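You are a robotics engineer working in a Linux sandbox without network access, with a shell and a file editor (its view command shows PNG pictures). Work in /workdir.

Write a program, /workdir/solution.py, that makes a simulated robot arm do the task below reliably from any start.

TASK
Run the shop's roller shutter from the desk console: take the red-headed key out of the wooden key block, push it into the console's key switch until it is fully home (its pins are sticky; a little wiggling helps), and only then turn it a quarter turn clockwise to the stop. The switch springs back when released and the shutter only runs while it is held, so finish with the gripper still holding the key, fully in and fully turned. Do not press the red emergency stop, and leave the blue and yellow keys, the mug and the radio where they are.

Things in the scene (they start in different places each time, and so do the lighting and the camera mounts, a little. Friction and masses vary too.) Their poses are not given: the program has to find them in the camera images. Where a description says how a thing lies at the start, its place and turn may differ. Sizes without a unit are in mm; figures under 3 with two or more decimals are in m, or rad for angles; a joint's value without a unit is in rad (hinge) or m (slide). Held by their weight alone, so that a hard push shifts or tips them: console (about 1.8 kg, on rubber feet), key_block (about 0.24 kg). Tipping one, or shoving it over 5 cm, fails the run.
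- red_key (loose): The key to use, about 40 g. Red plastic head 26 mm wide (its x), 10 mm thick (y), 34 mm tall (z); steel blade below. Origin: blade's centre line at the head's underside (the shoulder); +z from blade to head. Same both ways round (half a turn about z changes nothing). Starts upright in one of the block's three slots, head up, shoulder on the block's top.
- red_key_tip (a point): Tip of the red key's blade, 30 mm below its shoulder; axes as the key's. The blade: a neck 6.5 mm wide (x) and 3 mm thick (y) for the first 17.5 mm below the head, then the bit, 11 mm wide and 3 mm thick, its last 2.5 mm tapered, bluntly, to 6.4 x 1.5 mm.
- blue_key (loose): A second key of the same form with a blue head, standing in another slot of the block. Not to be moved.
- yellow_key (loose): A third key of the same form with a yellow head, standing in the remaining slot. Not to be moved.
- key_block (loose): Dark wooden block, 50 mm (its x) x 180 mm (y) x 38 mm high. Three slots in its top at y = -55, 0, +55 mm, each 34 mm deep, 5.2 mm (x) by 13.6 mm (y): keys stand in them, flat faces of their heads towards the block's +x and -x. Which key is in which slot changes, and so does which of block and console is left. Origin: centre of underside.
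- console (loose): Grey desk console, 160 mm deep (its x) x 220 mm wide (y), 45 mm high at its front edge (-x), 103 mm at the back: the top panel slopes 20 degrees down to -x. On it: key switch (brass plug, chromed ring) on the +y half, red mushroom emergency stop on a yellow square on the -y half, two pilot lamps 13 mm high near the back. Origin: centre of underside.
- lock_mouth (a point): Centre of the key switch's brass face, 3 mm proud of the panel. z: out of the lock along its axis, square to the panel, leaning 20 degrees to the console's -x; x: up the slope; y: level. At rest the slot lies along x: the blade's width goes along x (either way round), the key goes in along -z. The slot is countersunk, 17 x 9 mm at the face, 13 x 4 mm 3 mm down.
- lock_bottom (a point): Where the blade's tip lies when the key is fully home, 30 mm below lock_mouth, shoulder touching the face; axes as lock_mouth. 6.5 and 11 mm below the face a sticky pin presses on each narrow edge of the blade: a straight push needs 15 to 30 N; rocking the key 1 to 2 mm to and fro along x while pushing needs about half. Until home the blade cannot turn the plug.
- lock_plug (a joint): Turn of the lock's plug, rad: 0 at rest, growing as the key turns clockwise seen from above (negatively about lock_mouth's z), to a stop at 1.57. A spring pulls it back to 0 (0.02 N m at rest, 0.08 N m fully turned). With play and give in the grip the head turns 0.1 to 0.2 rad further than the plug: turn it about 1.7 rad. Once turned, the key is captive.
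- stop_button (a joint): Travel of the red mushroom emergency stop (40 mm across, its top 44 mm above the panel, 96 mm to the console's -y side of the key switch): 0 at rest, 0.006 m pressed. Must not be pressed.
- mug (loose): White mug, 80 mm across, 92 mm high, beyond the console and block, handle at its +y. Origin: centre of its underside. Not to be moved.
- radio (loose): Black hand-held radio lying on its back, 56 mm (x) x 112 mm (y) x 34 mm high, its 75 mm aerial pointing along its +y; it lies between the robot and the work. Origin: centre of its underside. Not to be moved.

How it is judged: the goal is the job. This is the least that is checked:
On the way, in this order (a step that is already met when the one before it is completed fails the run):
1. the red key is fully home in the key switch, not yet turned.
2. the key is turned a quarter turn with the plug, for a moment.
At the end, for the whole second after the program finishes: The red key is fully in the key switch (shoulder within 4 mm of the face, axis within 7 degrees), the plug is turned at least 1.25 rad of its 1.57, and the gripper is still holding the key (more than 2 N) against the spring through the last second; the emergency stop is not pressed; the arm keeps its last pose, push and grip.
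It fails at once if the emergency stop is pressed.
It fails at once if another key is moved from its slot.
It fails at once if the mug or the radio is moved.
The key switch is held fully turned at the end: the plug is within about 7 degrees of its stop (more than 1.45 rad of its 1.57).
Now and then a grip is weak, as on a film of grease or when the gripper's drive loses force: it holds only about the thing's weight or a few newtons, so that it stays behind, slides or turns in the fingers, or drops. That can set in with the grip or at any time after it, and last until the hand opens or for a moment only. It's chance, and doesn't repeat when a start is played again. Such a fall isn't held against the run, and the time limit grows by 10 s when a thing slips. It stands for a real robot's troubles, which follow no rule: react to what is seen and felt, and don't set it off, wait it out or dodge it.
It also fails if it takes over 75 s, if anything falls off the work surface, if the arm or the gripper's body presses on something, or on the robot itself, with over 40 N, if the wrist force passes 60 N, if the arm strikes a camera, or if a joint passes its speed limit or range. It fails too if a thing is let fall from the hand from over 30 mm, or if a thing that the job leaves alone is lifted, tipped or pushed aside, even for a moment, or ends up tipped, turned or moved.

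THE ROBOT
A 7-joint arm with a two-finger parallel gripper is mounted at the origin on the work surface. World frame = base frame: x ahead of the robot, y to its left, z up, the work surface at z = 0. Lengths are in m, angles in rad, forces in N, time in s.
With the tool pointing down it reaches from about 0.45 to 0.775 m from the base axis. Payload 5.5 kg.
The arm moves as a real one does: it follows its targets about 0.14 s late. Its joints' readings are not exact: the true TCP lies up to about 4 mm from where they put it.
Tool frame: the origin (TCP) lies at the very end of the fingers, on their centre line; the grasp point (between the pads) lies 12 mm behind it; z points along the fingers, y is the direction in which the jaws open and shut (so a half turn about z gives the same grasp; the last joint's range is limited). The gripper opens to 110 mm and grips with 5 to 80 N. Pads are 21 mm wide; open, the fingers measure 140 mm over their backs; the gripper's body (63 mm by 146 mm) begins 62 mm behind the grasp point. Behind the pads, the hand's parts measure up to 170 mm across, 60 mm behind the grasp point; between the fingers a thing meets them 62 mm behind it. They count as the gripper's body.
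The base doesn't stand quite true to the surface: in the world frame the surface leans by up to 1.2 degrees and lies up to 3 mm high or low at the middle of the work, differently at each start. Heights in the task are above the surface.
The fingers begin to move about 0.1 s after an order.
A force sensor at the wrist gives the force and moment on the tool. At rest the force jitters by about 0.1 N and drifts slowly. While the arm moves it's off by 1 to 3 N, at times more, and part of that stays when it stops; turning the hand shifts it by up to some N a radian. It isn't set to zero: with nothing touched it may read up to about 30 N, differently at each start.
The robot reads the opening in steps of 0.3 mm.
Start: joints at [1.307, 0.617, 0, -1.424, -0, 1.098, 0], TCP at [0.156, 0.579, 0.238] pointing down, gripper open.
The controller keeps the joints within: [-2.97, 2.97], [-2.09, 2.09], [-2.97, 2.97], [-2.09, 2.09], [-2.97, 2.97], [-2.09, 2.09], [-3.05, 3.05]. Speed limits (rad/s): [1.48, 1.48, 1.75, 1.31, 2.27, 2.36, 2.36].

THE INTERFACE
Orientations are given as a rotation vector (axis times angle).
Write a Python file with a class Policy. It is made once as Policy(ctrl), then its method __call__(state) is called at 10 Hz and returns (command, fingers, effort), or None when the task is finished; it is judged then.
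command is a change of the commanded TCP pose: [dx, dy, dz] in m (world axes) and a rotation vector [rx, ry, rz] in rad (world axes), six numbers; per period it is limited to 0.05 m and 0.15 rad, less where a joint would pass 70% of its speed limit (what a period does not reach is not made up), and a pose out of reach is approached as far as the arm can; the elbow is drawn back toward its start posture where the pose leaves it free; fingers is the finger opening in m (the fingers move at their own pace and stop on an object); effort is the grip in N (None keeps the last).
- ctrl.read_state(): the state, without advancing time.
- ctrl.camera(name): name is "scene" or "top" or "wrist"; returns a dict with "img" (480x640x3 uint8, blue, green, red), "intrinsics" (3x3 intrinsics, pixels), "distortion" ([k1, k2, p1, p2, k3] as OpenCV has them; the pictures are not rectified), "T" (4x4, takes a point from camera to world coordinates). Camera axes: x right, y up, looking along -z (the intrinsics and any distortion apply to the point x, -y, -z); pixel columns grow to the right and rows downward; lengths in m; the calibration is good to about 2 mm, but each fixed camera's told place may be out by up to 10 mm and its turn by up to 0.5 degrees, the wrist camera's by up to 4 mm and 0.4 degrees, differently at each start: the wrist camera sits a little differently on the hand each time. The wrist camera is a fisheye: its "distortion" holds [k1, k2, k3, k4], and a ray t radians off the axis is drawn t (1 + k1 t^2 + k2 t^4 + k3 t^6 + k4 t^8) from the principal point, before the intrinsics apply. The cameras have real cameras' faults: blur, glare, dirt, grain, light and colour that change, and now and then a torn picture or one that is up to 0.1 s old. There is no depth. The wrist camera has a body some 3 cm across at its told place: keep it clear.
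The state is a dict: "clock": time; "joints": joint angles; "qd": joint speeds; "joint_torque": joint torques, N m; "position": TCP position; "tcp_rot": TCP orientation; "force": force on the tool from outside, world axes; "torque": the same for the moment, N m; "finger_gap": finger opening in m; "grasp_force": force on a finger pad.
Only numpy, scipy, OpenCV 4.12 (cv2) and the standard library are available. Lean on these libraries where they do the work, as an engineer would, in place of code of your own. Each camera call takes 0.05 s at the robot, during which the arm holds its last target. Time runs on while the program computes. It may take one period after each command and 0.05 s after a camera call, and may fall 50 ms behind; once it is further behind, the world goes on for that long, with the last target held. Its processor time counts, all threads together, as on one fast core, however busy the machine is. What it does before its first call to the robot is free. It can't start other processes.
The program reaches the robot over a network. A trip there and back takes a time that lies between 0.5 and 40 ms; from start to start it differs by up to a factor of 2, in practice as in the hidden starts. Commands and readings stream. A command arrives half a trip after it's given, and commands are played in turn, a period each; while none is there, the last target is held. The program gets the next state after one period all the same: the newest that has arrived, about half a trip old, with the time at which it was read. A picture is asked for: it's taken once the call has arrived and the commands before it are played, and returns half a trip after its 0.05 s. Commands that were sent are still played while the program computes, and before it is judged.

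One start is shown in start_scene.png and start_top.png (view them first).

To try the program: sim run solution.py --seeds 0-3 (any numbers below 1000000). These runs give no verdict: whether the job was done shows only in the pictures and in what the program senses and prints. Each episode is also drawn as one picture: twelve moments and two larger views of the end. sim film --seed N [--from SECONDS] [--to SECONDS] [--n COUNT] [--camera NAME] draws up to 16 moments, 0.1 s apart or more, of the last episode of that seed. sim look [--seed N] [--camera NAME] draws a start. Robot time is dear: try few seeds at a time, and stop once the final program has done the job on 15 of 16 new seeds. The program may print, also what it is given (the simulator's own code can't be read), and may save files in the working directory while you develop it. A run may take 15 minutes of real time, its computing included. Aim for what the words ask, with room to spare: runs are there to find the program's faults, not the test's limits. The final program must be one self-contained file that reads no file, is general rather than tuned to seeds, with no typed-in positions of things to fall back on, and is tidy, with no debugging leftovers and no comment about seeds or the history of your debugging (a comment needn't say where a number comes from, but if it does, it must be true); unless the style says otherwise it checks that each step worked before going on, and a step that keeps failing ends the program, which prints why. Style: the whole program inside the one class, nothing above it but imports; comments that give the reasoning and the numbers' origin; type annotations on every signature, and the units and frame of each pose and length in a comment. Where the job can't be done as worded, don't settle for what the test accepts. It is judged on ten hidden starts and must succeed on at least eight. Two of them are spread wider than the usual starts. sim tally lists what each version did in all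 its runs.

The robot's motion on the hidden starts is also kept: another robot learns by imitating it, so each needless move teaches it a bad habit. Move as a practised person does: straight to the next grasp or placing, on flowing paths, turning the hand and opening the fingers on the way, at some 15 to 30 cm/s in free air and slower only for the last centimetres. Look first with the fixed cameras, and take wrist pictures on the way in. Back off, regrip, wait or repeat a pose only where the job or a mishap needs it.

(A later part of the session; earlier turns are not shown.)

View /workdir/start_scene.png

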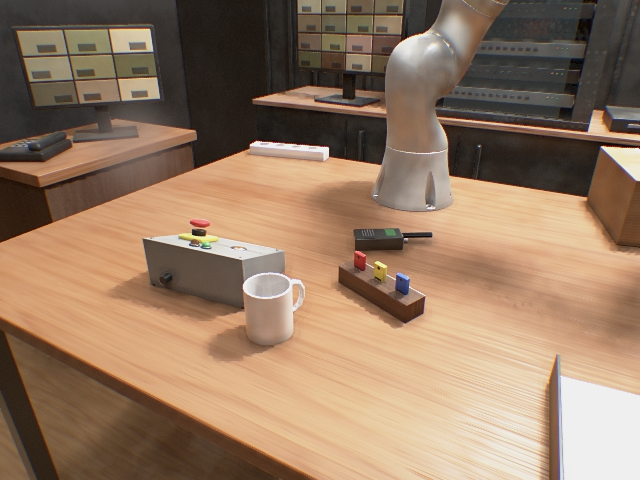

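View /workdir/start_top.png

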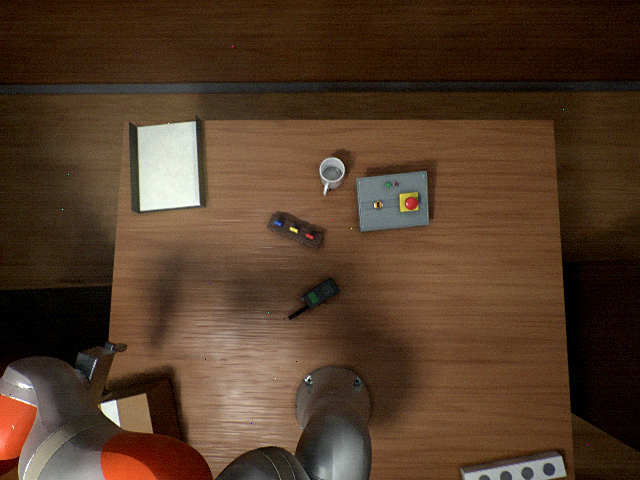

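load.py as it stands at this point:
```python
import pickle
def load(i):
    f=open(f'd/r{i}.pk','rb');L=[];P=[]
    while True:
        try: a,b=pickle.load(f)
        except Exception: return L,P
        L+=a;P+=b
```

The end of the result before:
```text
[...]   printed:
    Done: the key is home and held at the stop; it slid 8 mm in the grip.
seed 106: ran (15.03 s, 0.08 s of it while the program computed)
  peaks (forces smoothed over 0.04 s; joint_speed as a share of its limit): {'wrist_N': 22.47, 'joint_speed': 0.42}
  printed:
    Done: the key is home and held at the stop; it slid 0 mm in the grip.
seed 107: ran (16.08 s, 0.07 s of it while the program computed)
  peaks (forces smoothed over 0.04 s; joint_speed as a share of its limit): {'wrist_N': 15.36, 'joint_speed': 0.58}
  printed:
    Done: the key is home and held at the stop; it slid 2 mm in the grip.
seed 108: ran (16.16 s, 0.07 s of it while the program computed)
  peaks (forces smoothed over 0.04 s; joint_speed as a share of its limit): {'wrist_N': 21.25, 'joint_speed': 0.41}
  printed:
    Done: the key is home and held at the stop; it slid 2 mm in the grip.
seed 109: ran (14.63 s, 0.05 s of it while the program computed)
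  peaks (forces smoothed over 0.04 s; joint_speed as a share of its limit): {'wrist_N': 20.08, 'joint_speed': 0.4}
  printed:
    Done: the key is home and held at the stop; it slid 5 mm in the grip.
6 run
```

```bash
cd /workdir && sim run solution.py --seeds 110-115 | grep -v drawn; python3 - <<'EOF'
import cv2,glob,numpy as np
t=[];u=[]
for s in range(100,116):
    im=cv2.imread(sorted(glob.glob(f'pics/film_*_{s}.png'))[-1])
    w=im[675:1125,:600][70:310,170:410];w=cv2.resize(w,(300,300),interpolation=cv2.INTER_CUBIC);cv2.putText(w,str(s),(4,20),0,.7,(0,255,0),2);t.append(w)
    a,b=im[:225,:300],im[450:675,900:1200];u.append(np.hstack([a,b]))
cv2.imwrite('a.png',np.vstack([np.hstack(t[i:i+4]) for i in range(0,16,4)]))
u+=[u[0]*0]*2;cv2.imwrite('b.png',np.vstack([np.hstack(u[i:i+3]) for i in range(0,18,3)]))
EOF
sim tally | tail -30
```

View /workdir/a.png

View /workdir/b.png

```text
seed 110: ran (26.62 s, 0.05 s of it while the program computed)
  peaks (forces smoothed over 0.04 s; joint_speed as a share of its limit): {'wrist_N': 23.03, 'joint_speed': 0.45}
  printed:
    Done: the key is home and held at the stop; it slid 0 mm in the grip.
seed 111: ran (17.33 s, 0.08 s of it while the program computed)
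  peaks (forces smoothed over 0.04 s; joint_speed as a share of its limit): {'wrist_N': 18.08, 'joint_speed': 0.51}
  printed:
    Done: the key is home and held at the stop; it slid 1 mm in the grip.
seed 112: ran (16.92 s, 0.07 s of it while the program computed)
  peaks (forces smoothed over 0.04 s; joint_speed as a share of its limit): {'wrist_N': 18.56, 'joint_speed': 0.63}
  printed:
    Done: the key is home and held at the stop; it slid 0 mm in the grip.
seed 113: ran (16.42 s, 0.07 s of it while the program computed)
  peaks (forces smoothed over 0.04 s; joint_speed as a share of its limit): {'wrist_N': 17.48, 'joint_speed': 0.61}
  printed:
    Done: the key is home and held at the stop; it slid 2 mm in the grip.
seed 114: ran (16.23 s, 0.09 s of it while the program computed)
  peaks (forces smoothed over 0.04 s; joint_speed as a share of its limit): {'wrist_N': 20.34, 'joint_speed': 0.36}
  printed:
    Done: the key is home and held at the stop; it slid 0 mm in the grip.
seed 115: ran (14.16 s, 0.05 s of it while the program computed)
  peaks (forces smoothed over 0.04 s; joint_speed as a share of its limit): {'wrist_N': 19.47, 'joint_speed': 0.34}
  printed:
    Done: the key is home and held at the stop; it slid 1 mm in the grip.
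6 run
versions 1-3: 22 runs
version 4, dev.py: 1 runs, on seeds 1; peak wrist force 62 N, highest fall 0 mm, largest shift of a thing to be left alone 0 mm
version 5, dev.py: 2 runs, on seeds 0,2; peak wrist force 32 N, highest fall 0 mm, largest shift of a thing to be left alone 0 mm
version 6, dev.py: 6 runs, on seeds 3-8; peak wrist force 34 N, highest fall 0 mm, largest shift of a thing to be left alone 0 mm
version 7, dev.py: 8 runs, on seeds 7-14; peak wrist force 68 N, highest fall 44 mm, largest shift of a thing to be left alone 0 mm
version 8, dev.py: 10 runs, on seeds 11,14-22; peak wrist force 64 N, highest fall 0 mm, largest shift of a thing to be left alone 0 mm
version 9, dev.py: 4 runs, on seeds 7-8,19-20; peak wrist force 33 N, highest fall 0 mm, largest shift of a thing to be left alone 0 mm
version 10, dev1.py: 1 runs, on seeds 23; peak wrist force 37 N, highest fall 0 mm, largest shift of a thing to be left alone 0 mm
version 11, dev2.py: 2 runs, on seeds 19,24; peak wrist force 33 N, highest fall 0 mm, largest shift of a thing to be left alone 0 mm
version 12, dev.py: 6 runs, on seeds 25-30; peak wrist force 23 N, highest fall 0 mm, largest shift of a thing to be left alone 2 mm
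version 13, dev2.py: 2 runs, on seeds 24,27; peak wrist force 33 N, highest fall 2 mm, largest shift of a thing to be left alone 0 mm
version 14, dev.py: 1 runs, on seeds 28; peak wrist force 14 N, highest fall 0 mm, largest shift of a thing to be left alone 0 mm
version 15, solution.py as it stands: 16 runs, on seeds 100-115; peak wrist force 23 N, highest fall 0 mm, largest shift of a thing to be left alone 0 mm
```

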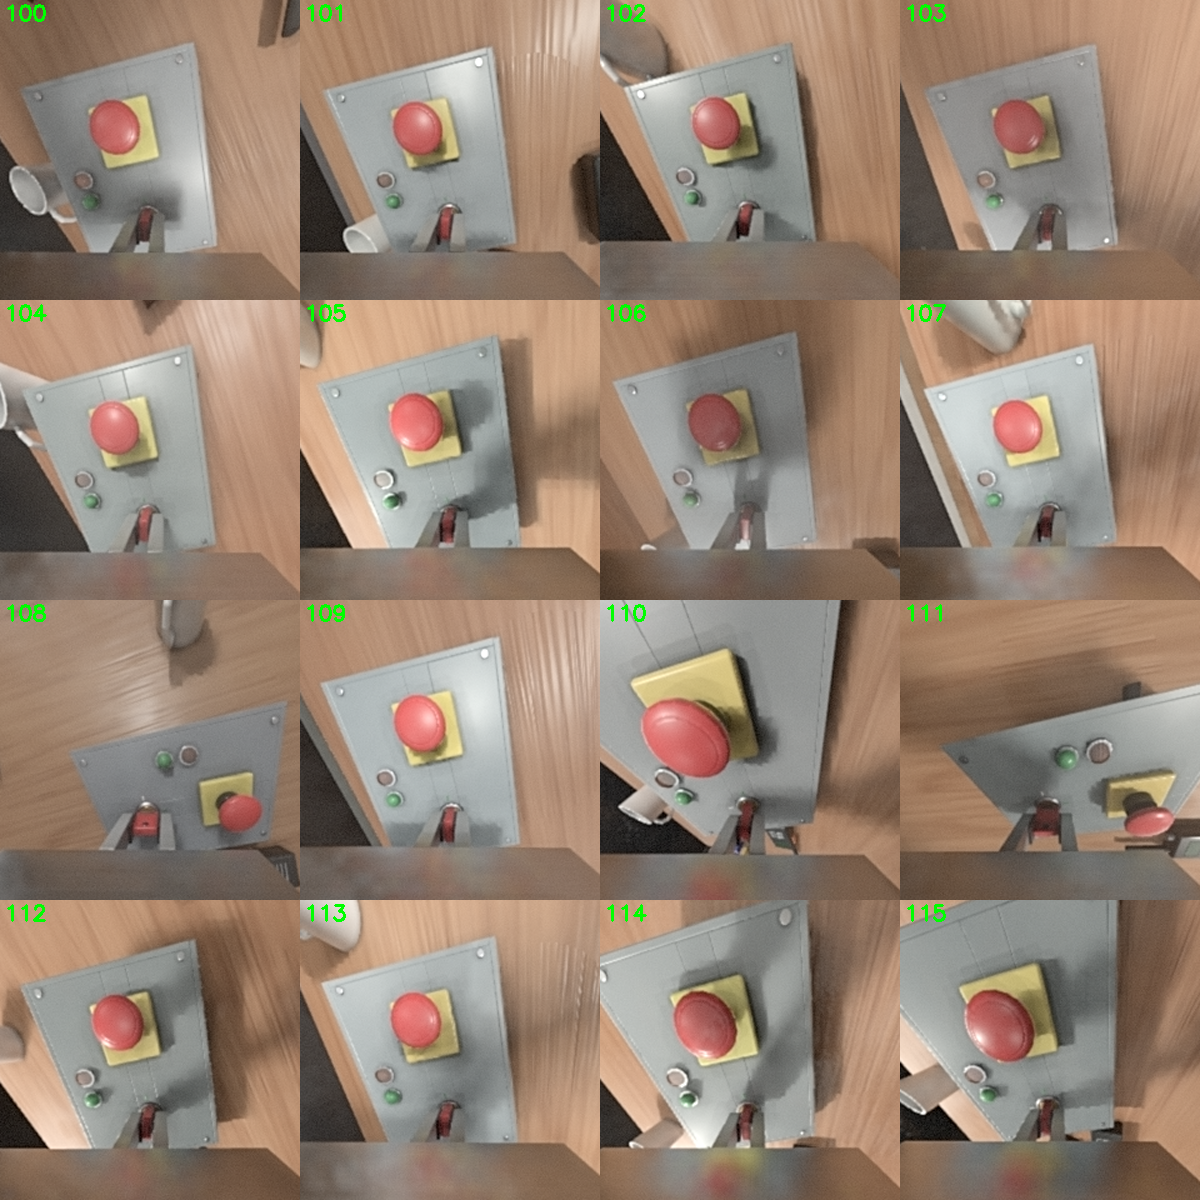

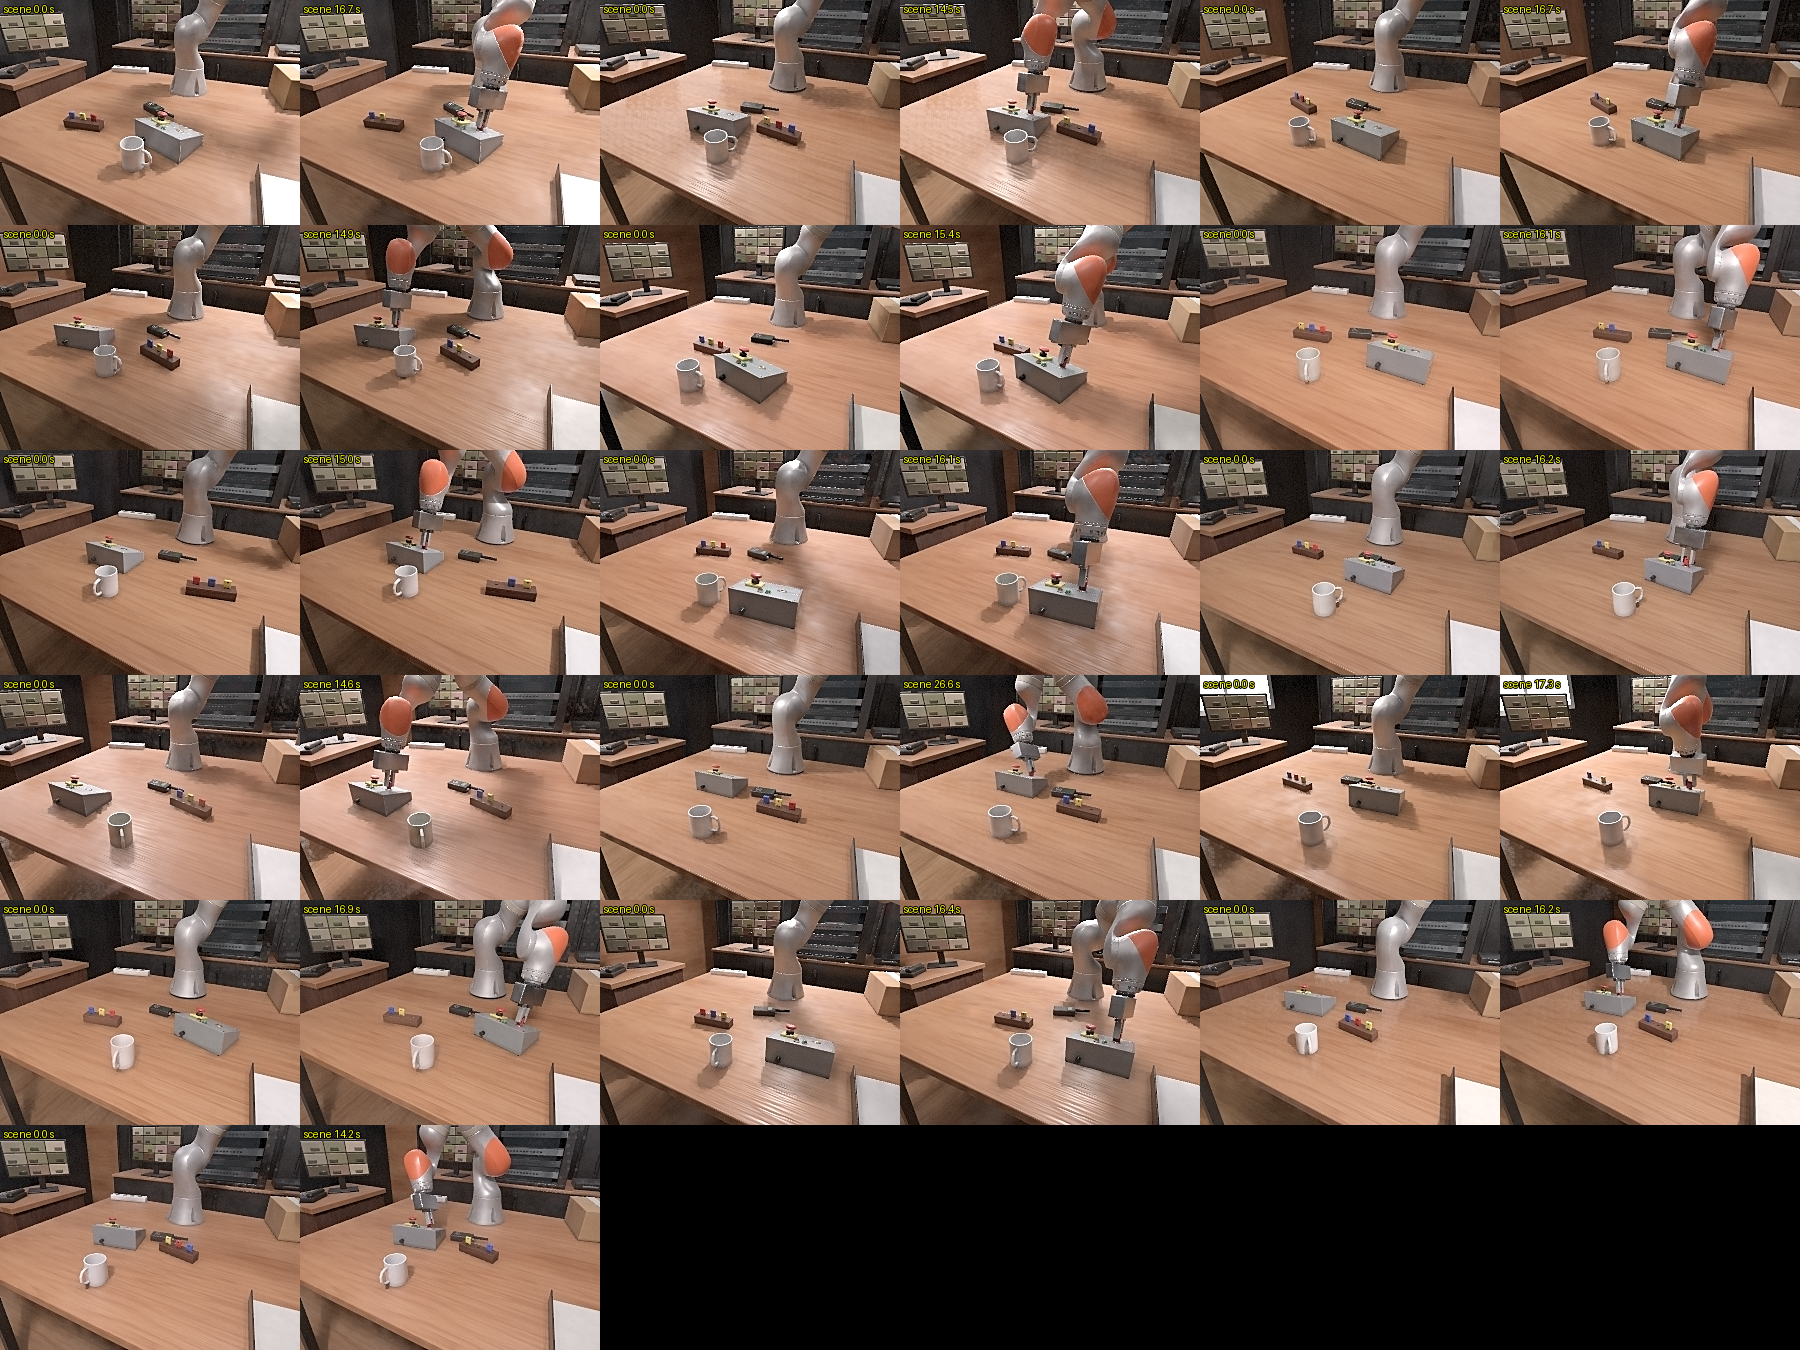

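```bash
cd /workdir && sim film --seed 110 --from 9 --to 26.6 --n 16 --camera wrist; python3 - <<'EOF'
import numpy as np
from load import load
np.set_printoptions(precision=1,suppress=True,linewidth=200)
for i in ['41512','42682','42610','39837']:
    log,p=load(i);k=next(j for j,l in enumerate(log) if '_carry' in l['where']);f0=np.array(log[k-4]['st']['force'])
    print(i)
    for l in log[k-4:k+9]: s=l['st'];print('  %.1f'%s['clock'],l['where'][-16:],np.array(s['position'])*1e3,np.array(s['force'])-f0,'%.1f %.1f'%(s['finger_gap']*1e3,s['grasp_force']))
EOF
```

```text
picture: /workdir/pics/part_1_110.png
41512
  5.4 _fetch/_close_in [ 374.8 -316.7   68.3] [0. 0. 0.] 39.9 0.0
  5.5 tch/_close/_hold [ 374.8 -316.7   62.8] [-0.5  0.2  0.6] 39.9 0.0
  5.6 tch/_close/_hold [ 374.8 -316.7   59.9] [-1.2  0.4  1.2] 39.9 0.0
  5.7 tch/_close/_hold [ 374.8 -316.7   59.1] [-0.8  0.2  1.5] 22.9 0.0
  5.8 _carry/_follow [ 374.8 -316.7   58.9] [-1.7  1.   5.8] 9.9 17.0
  5.9 _carry/_follow [ 374.8 -316.7   59.1] [-0.8  0.6 -0.3] 9.9 17.0
  6.0 _carry/_follow [ 374.7 -316.7   62.4] [-1.2  0.9 -1.1] 9.9 17.0
  6.1 _carry/_follow [ 374.8 -316.6   70.1] [-1.7  0.9  0.1] 9.9 17.0
  6.2 _carry/_follow [ 374.8 -316.6   79.7] [-0.7  1.2 -0.3] 9.9 17.0
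  6.3 _carry/_follow [ 374.9 -316.7   93.2] [-0.9  1.3 -1.9] 9.9 17.0
  6.4 _carry/_follow [ 375.  -316.7  112.1] [-0.3  0.6 -0.7] 9.9 17.0
  6.5 _carry/_follow [ 375.1 -316.8  136.6] [-1.  -0.3 -0.6] 9.9 17.0
  6.6 _carry/_follow [ 375.6 -316.1  163.2] [-2.3 -4.8  1.9] 9.9 17.0
42682
  4.8 _fetch/_close_in [596.  -91.5  74.9] [0. 0. 0.] 39.9 0.0
  4.9 _fetch/_close_in [595.9 -91.5  66.8] [-0.2 -0.7 -0.1] 39.9 0.0
  5.0 tch/_close/_hold [595.9 -91.5  60.3] [ 0.4 -0.4 -0.5] 39.9 0.0
  5.1 tch/_close/_hold [595.9 -91.5  55.5] [-0.  -0.1 -0.9] 39.9 0.0
  5.2 _carry/_follow [595.9 -91.5  53.6] [-0.5  0.2  7.6] 26.0 17.0
  5.3 _carry/_follow [595.9 -91.5  53.6] [ 0.1 -0.5  0.9] 26.0 17.0
  5.4 _carry/_follow [595.8 -91.4  56.7] [-0.3 -0.2 -1.4] 26.0 17.0
  5.5 _carry/_follow [595.9 -91.5  64.3] [ 0.1 -0.   0.3] 26.0 17.0
  5.6 _carry/_follow [595.9 -91.5  74. ] [ 0.2 -0.1 -1.7] 26.0 17.0
  5.7 _carry/_follow [595.9 -91.5  87.5] [-0.8 -0.4 -2.1] 26.0 17.0
  5.8 _carry/_follow [596.  -91.5 106.3] [ 0.4 -1.3 -2.8] 26.0 17.0
  5.9 _carry/_follow [596.2 -91.4 130.8] [ 0.1 -1.  -1. ] 26.0 17.0
  6.0 _carry/_follow [596.  -91.1 157. ] [ 1.7 -3.1  1.3] 26.0 17.0
42610
  5.1 _fetch/_close_in [ 459.6 -211.6   67.5] [0. 0. 0.] 39.9 0.0
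  5.2 tch/_close/_hold [ 459.6 -211.5   61.4] [-0.3 -0.1 -1.1] 39.9 0.0
  5.3 tch/_close/_hold [ 459.6 -211.5   57.6] [-1.4 -0.3 -1.2] 39.9 0.0
  5.4 tch/_close/_hold [ 459.6 -211.5   56.2] [-0.4 -0.  -0.5] 22.9 0.0
  5.5 _carry/_follow [ 459.6 -211.6   56. ] [-1.8  0.2  5.3] 9.9 17.0
  5.6 _carry/_follow [ 459.5 -211.5   56.1] [-0.4 -0.3 -1.8] 9.9 17.0
  5.7 _carry/_follow [ 459.5 -211.5   59.5] [-0.4 -0.5 -1.4] 9.9 17.0
  5.8 _carry/_follow [ 459.5 -211.5   67.1] [-0.4 -0.3 -0.6] 9.9 17.0
  5.9 _carry/_follow [ 459.6 -211.6   76.8] [-0.2  0.6 -1.8] 9.9 17.0
  6.0 _carry/_follow [ 459.6 -211.5   90.2] [-1.1  0.5 -1.6] 9.9 17.0
  6.1 _carry/_follow [ 459.7 -211.5  109.1] [-1.4  0.6 -3.7] 9.9 17.0
  6.2 _carry/_follow [ 459.9 -211.6  133.7] [-1.   0.2 -1.3] 9.9 17.0
  6.3 _carry/_follow [ 460.3 -211.2  160.3] [-1.1 -2.7  1.1] 9.9 17.0
39837
  5.3 _fetch/_close_in [ 473.9 -247.2   68.5] [0. 0. 0.] 39.9 0.0
  5.4 tch/_close/_hold [ 474.  -247.1   62. ] [ 0.8 -0.5 -0. ] 39.9 0.0
  5.5 tch/_close/_hold [ 473.9 -247.1   57.6] [ 0.2 -0.1 -0.6] 39.9 0.0
  5.6 tch/_close/_hold [ 473.9 -247.1   55.7] [-0.4 -0.2  0.4] 28.4 0.0
  5.7 _carry/_follow [ 473.9 -247.2   55.3] [-1.  -0.   4.3] 9.9 17.0
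  5.8 _carry/_follow [ 473.9 -247.2   55.3] [-0.8 -0.2  1.9] 9.9 17.0
  5.9 _carry/_follow [ 473.8 -247.1   57.9] [-0.5  0.2 -0.8] 9.9 17.0
  6.0 _carry/_follow [ 473.9 -247.1   64.9] [ 0.  -0.2  0.2] 9.9 17.0
  6.1 _carry/_follow [ 473.9 -247.1   74.4] [-0.6 -1.5  0.3] 9.9 17.0
  6.2 _carry/_follow [ 473.9 -247.2   87. ] [-0.4 -0.4 -1.5] 9.9 17.0
  6.3 _carry/_follow [ 474.  -247.2  104.9] [-0.2 -1.3 -1.9] 9.9 17.0
  6.4 _carry/_follow [ 474.2 -247.2  128.7] [ 0.1  0.1 -1.9] 9.9 17.0
  6.5 _carry/_follow [ 474.3 -247.   155.7] [ 0.2 -2.6  1.8] 9.9 17.0
```

View /workdir/pics/part_1_110.png

```bash
cd /workdir && python3 - <<'EOF'
import ast
t=ast.parse(open('solution.py').read())
print([type(n).__name__ for n in t.body])
for n in ast.walk(t):
    if isinstance(n,ast.FunctionDef):
        m=[a.arg for a in n.args.args if a.arg!='self' and a.annotation is None]
        if m or n.returns is None: print('unannotated',n.name,m)
EOF
grep -n -i "seed\|open(\|debug" solution.py
```

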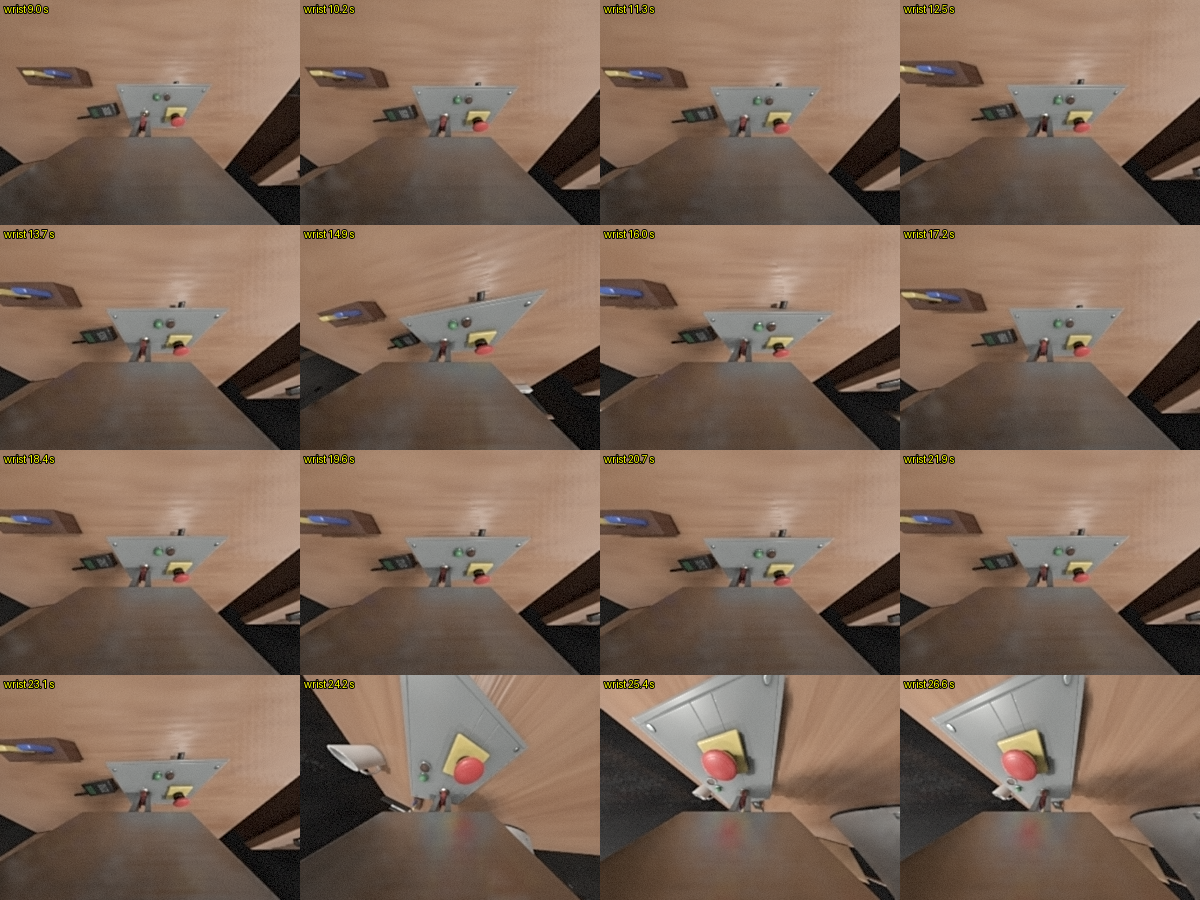

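```text
['Import', 'ImportFrom', 'Import', 'Import', 'ImportFrom', 'ImportFrom', 'ImportFrom', 'ClassDef']
654:    def _open(self, opening: float) -> Steps:
672:            yield from self._open(self._width() + 0.008)
834:            yield from self._open(0.07 if side or self.side else 0.018)
```

```bash
cd /workdir && sim film --seed 110 --from 11 --to 17 --n 16 --camera wrist; sim film --seed 110 --from 17.2 --to 23.4 --n 16 --camera wrist; python3 - <<'EOF'
import cv2,numpy as np,glob,os
t=[]
for f in sorted(glob.glob('pics/part_*_110.png'),key=os.path.getmtime)[-2:]:
    im=cv2.imread(f)
    for k in range(16):
        c=im[225*(k//4):,300*(k%4):][:225,:300];w=cv2.resize(c[75:145,110:190],(240,210),interpolation=cv2.INTER_CUBIC);w[:14,:75]=c[:14,:75];t.append(w)
cv2.imwrite('a.png',np.vstack([np.hstack(t[i:i+8]) for i in range(0,32,8)]))
EOF
```

View /workdir/a.png

```text
picture: /workdir/pics/part_2_110.png
picture: /workdir/pics/part_3_110.png
```

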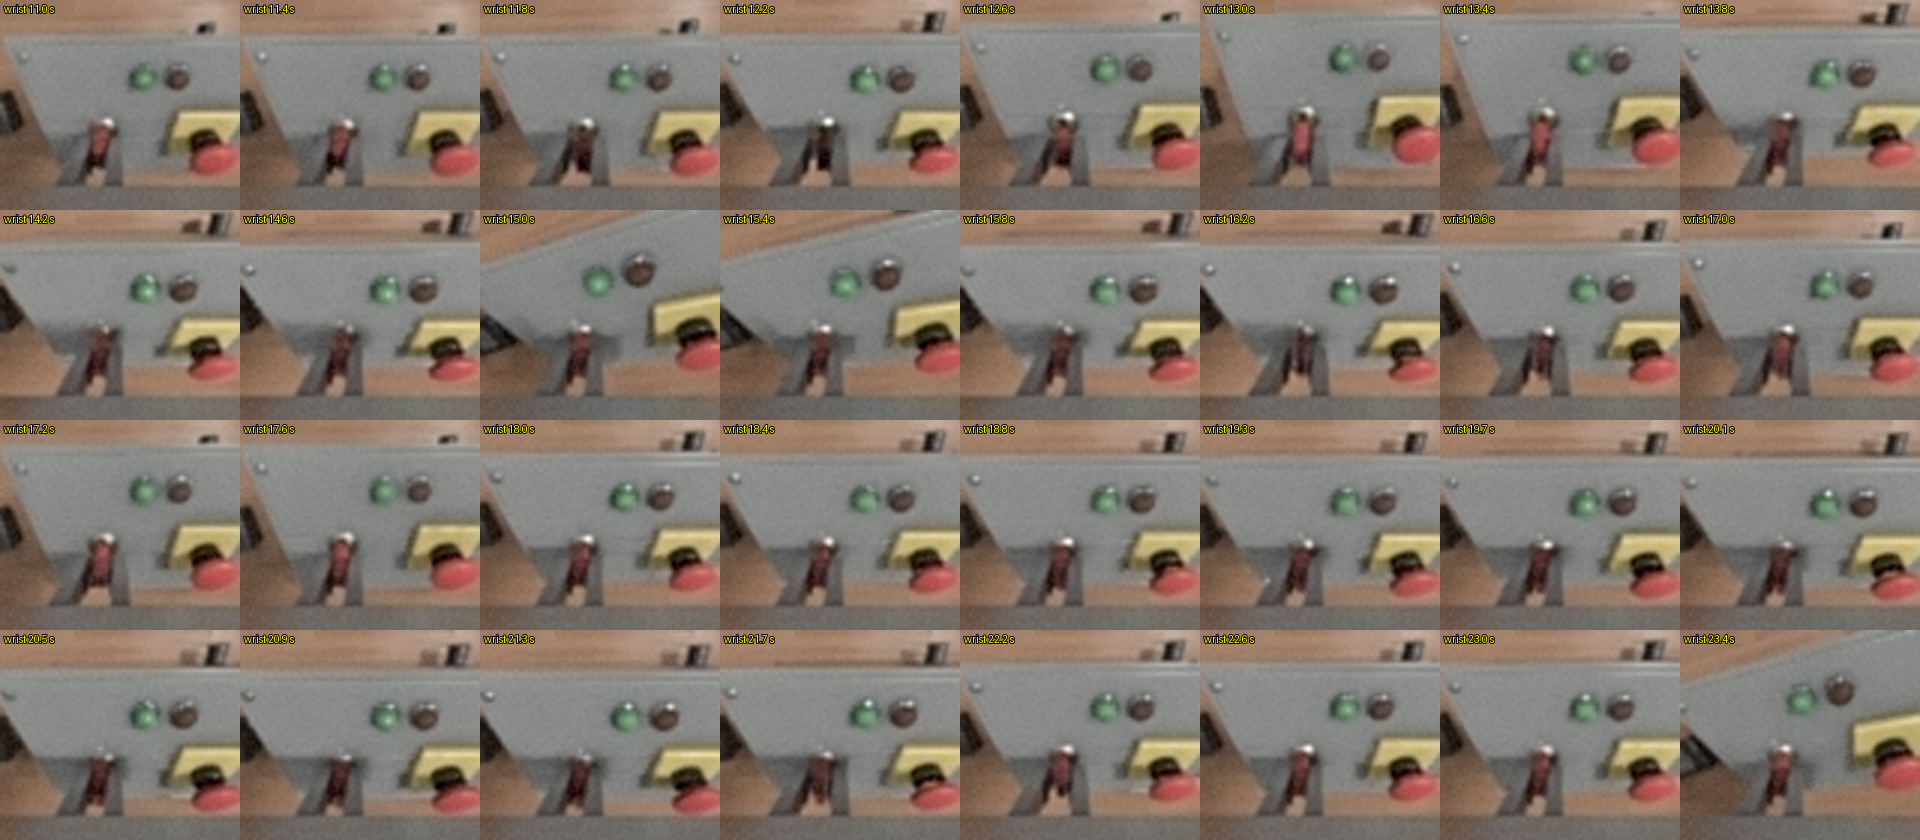

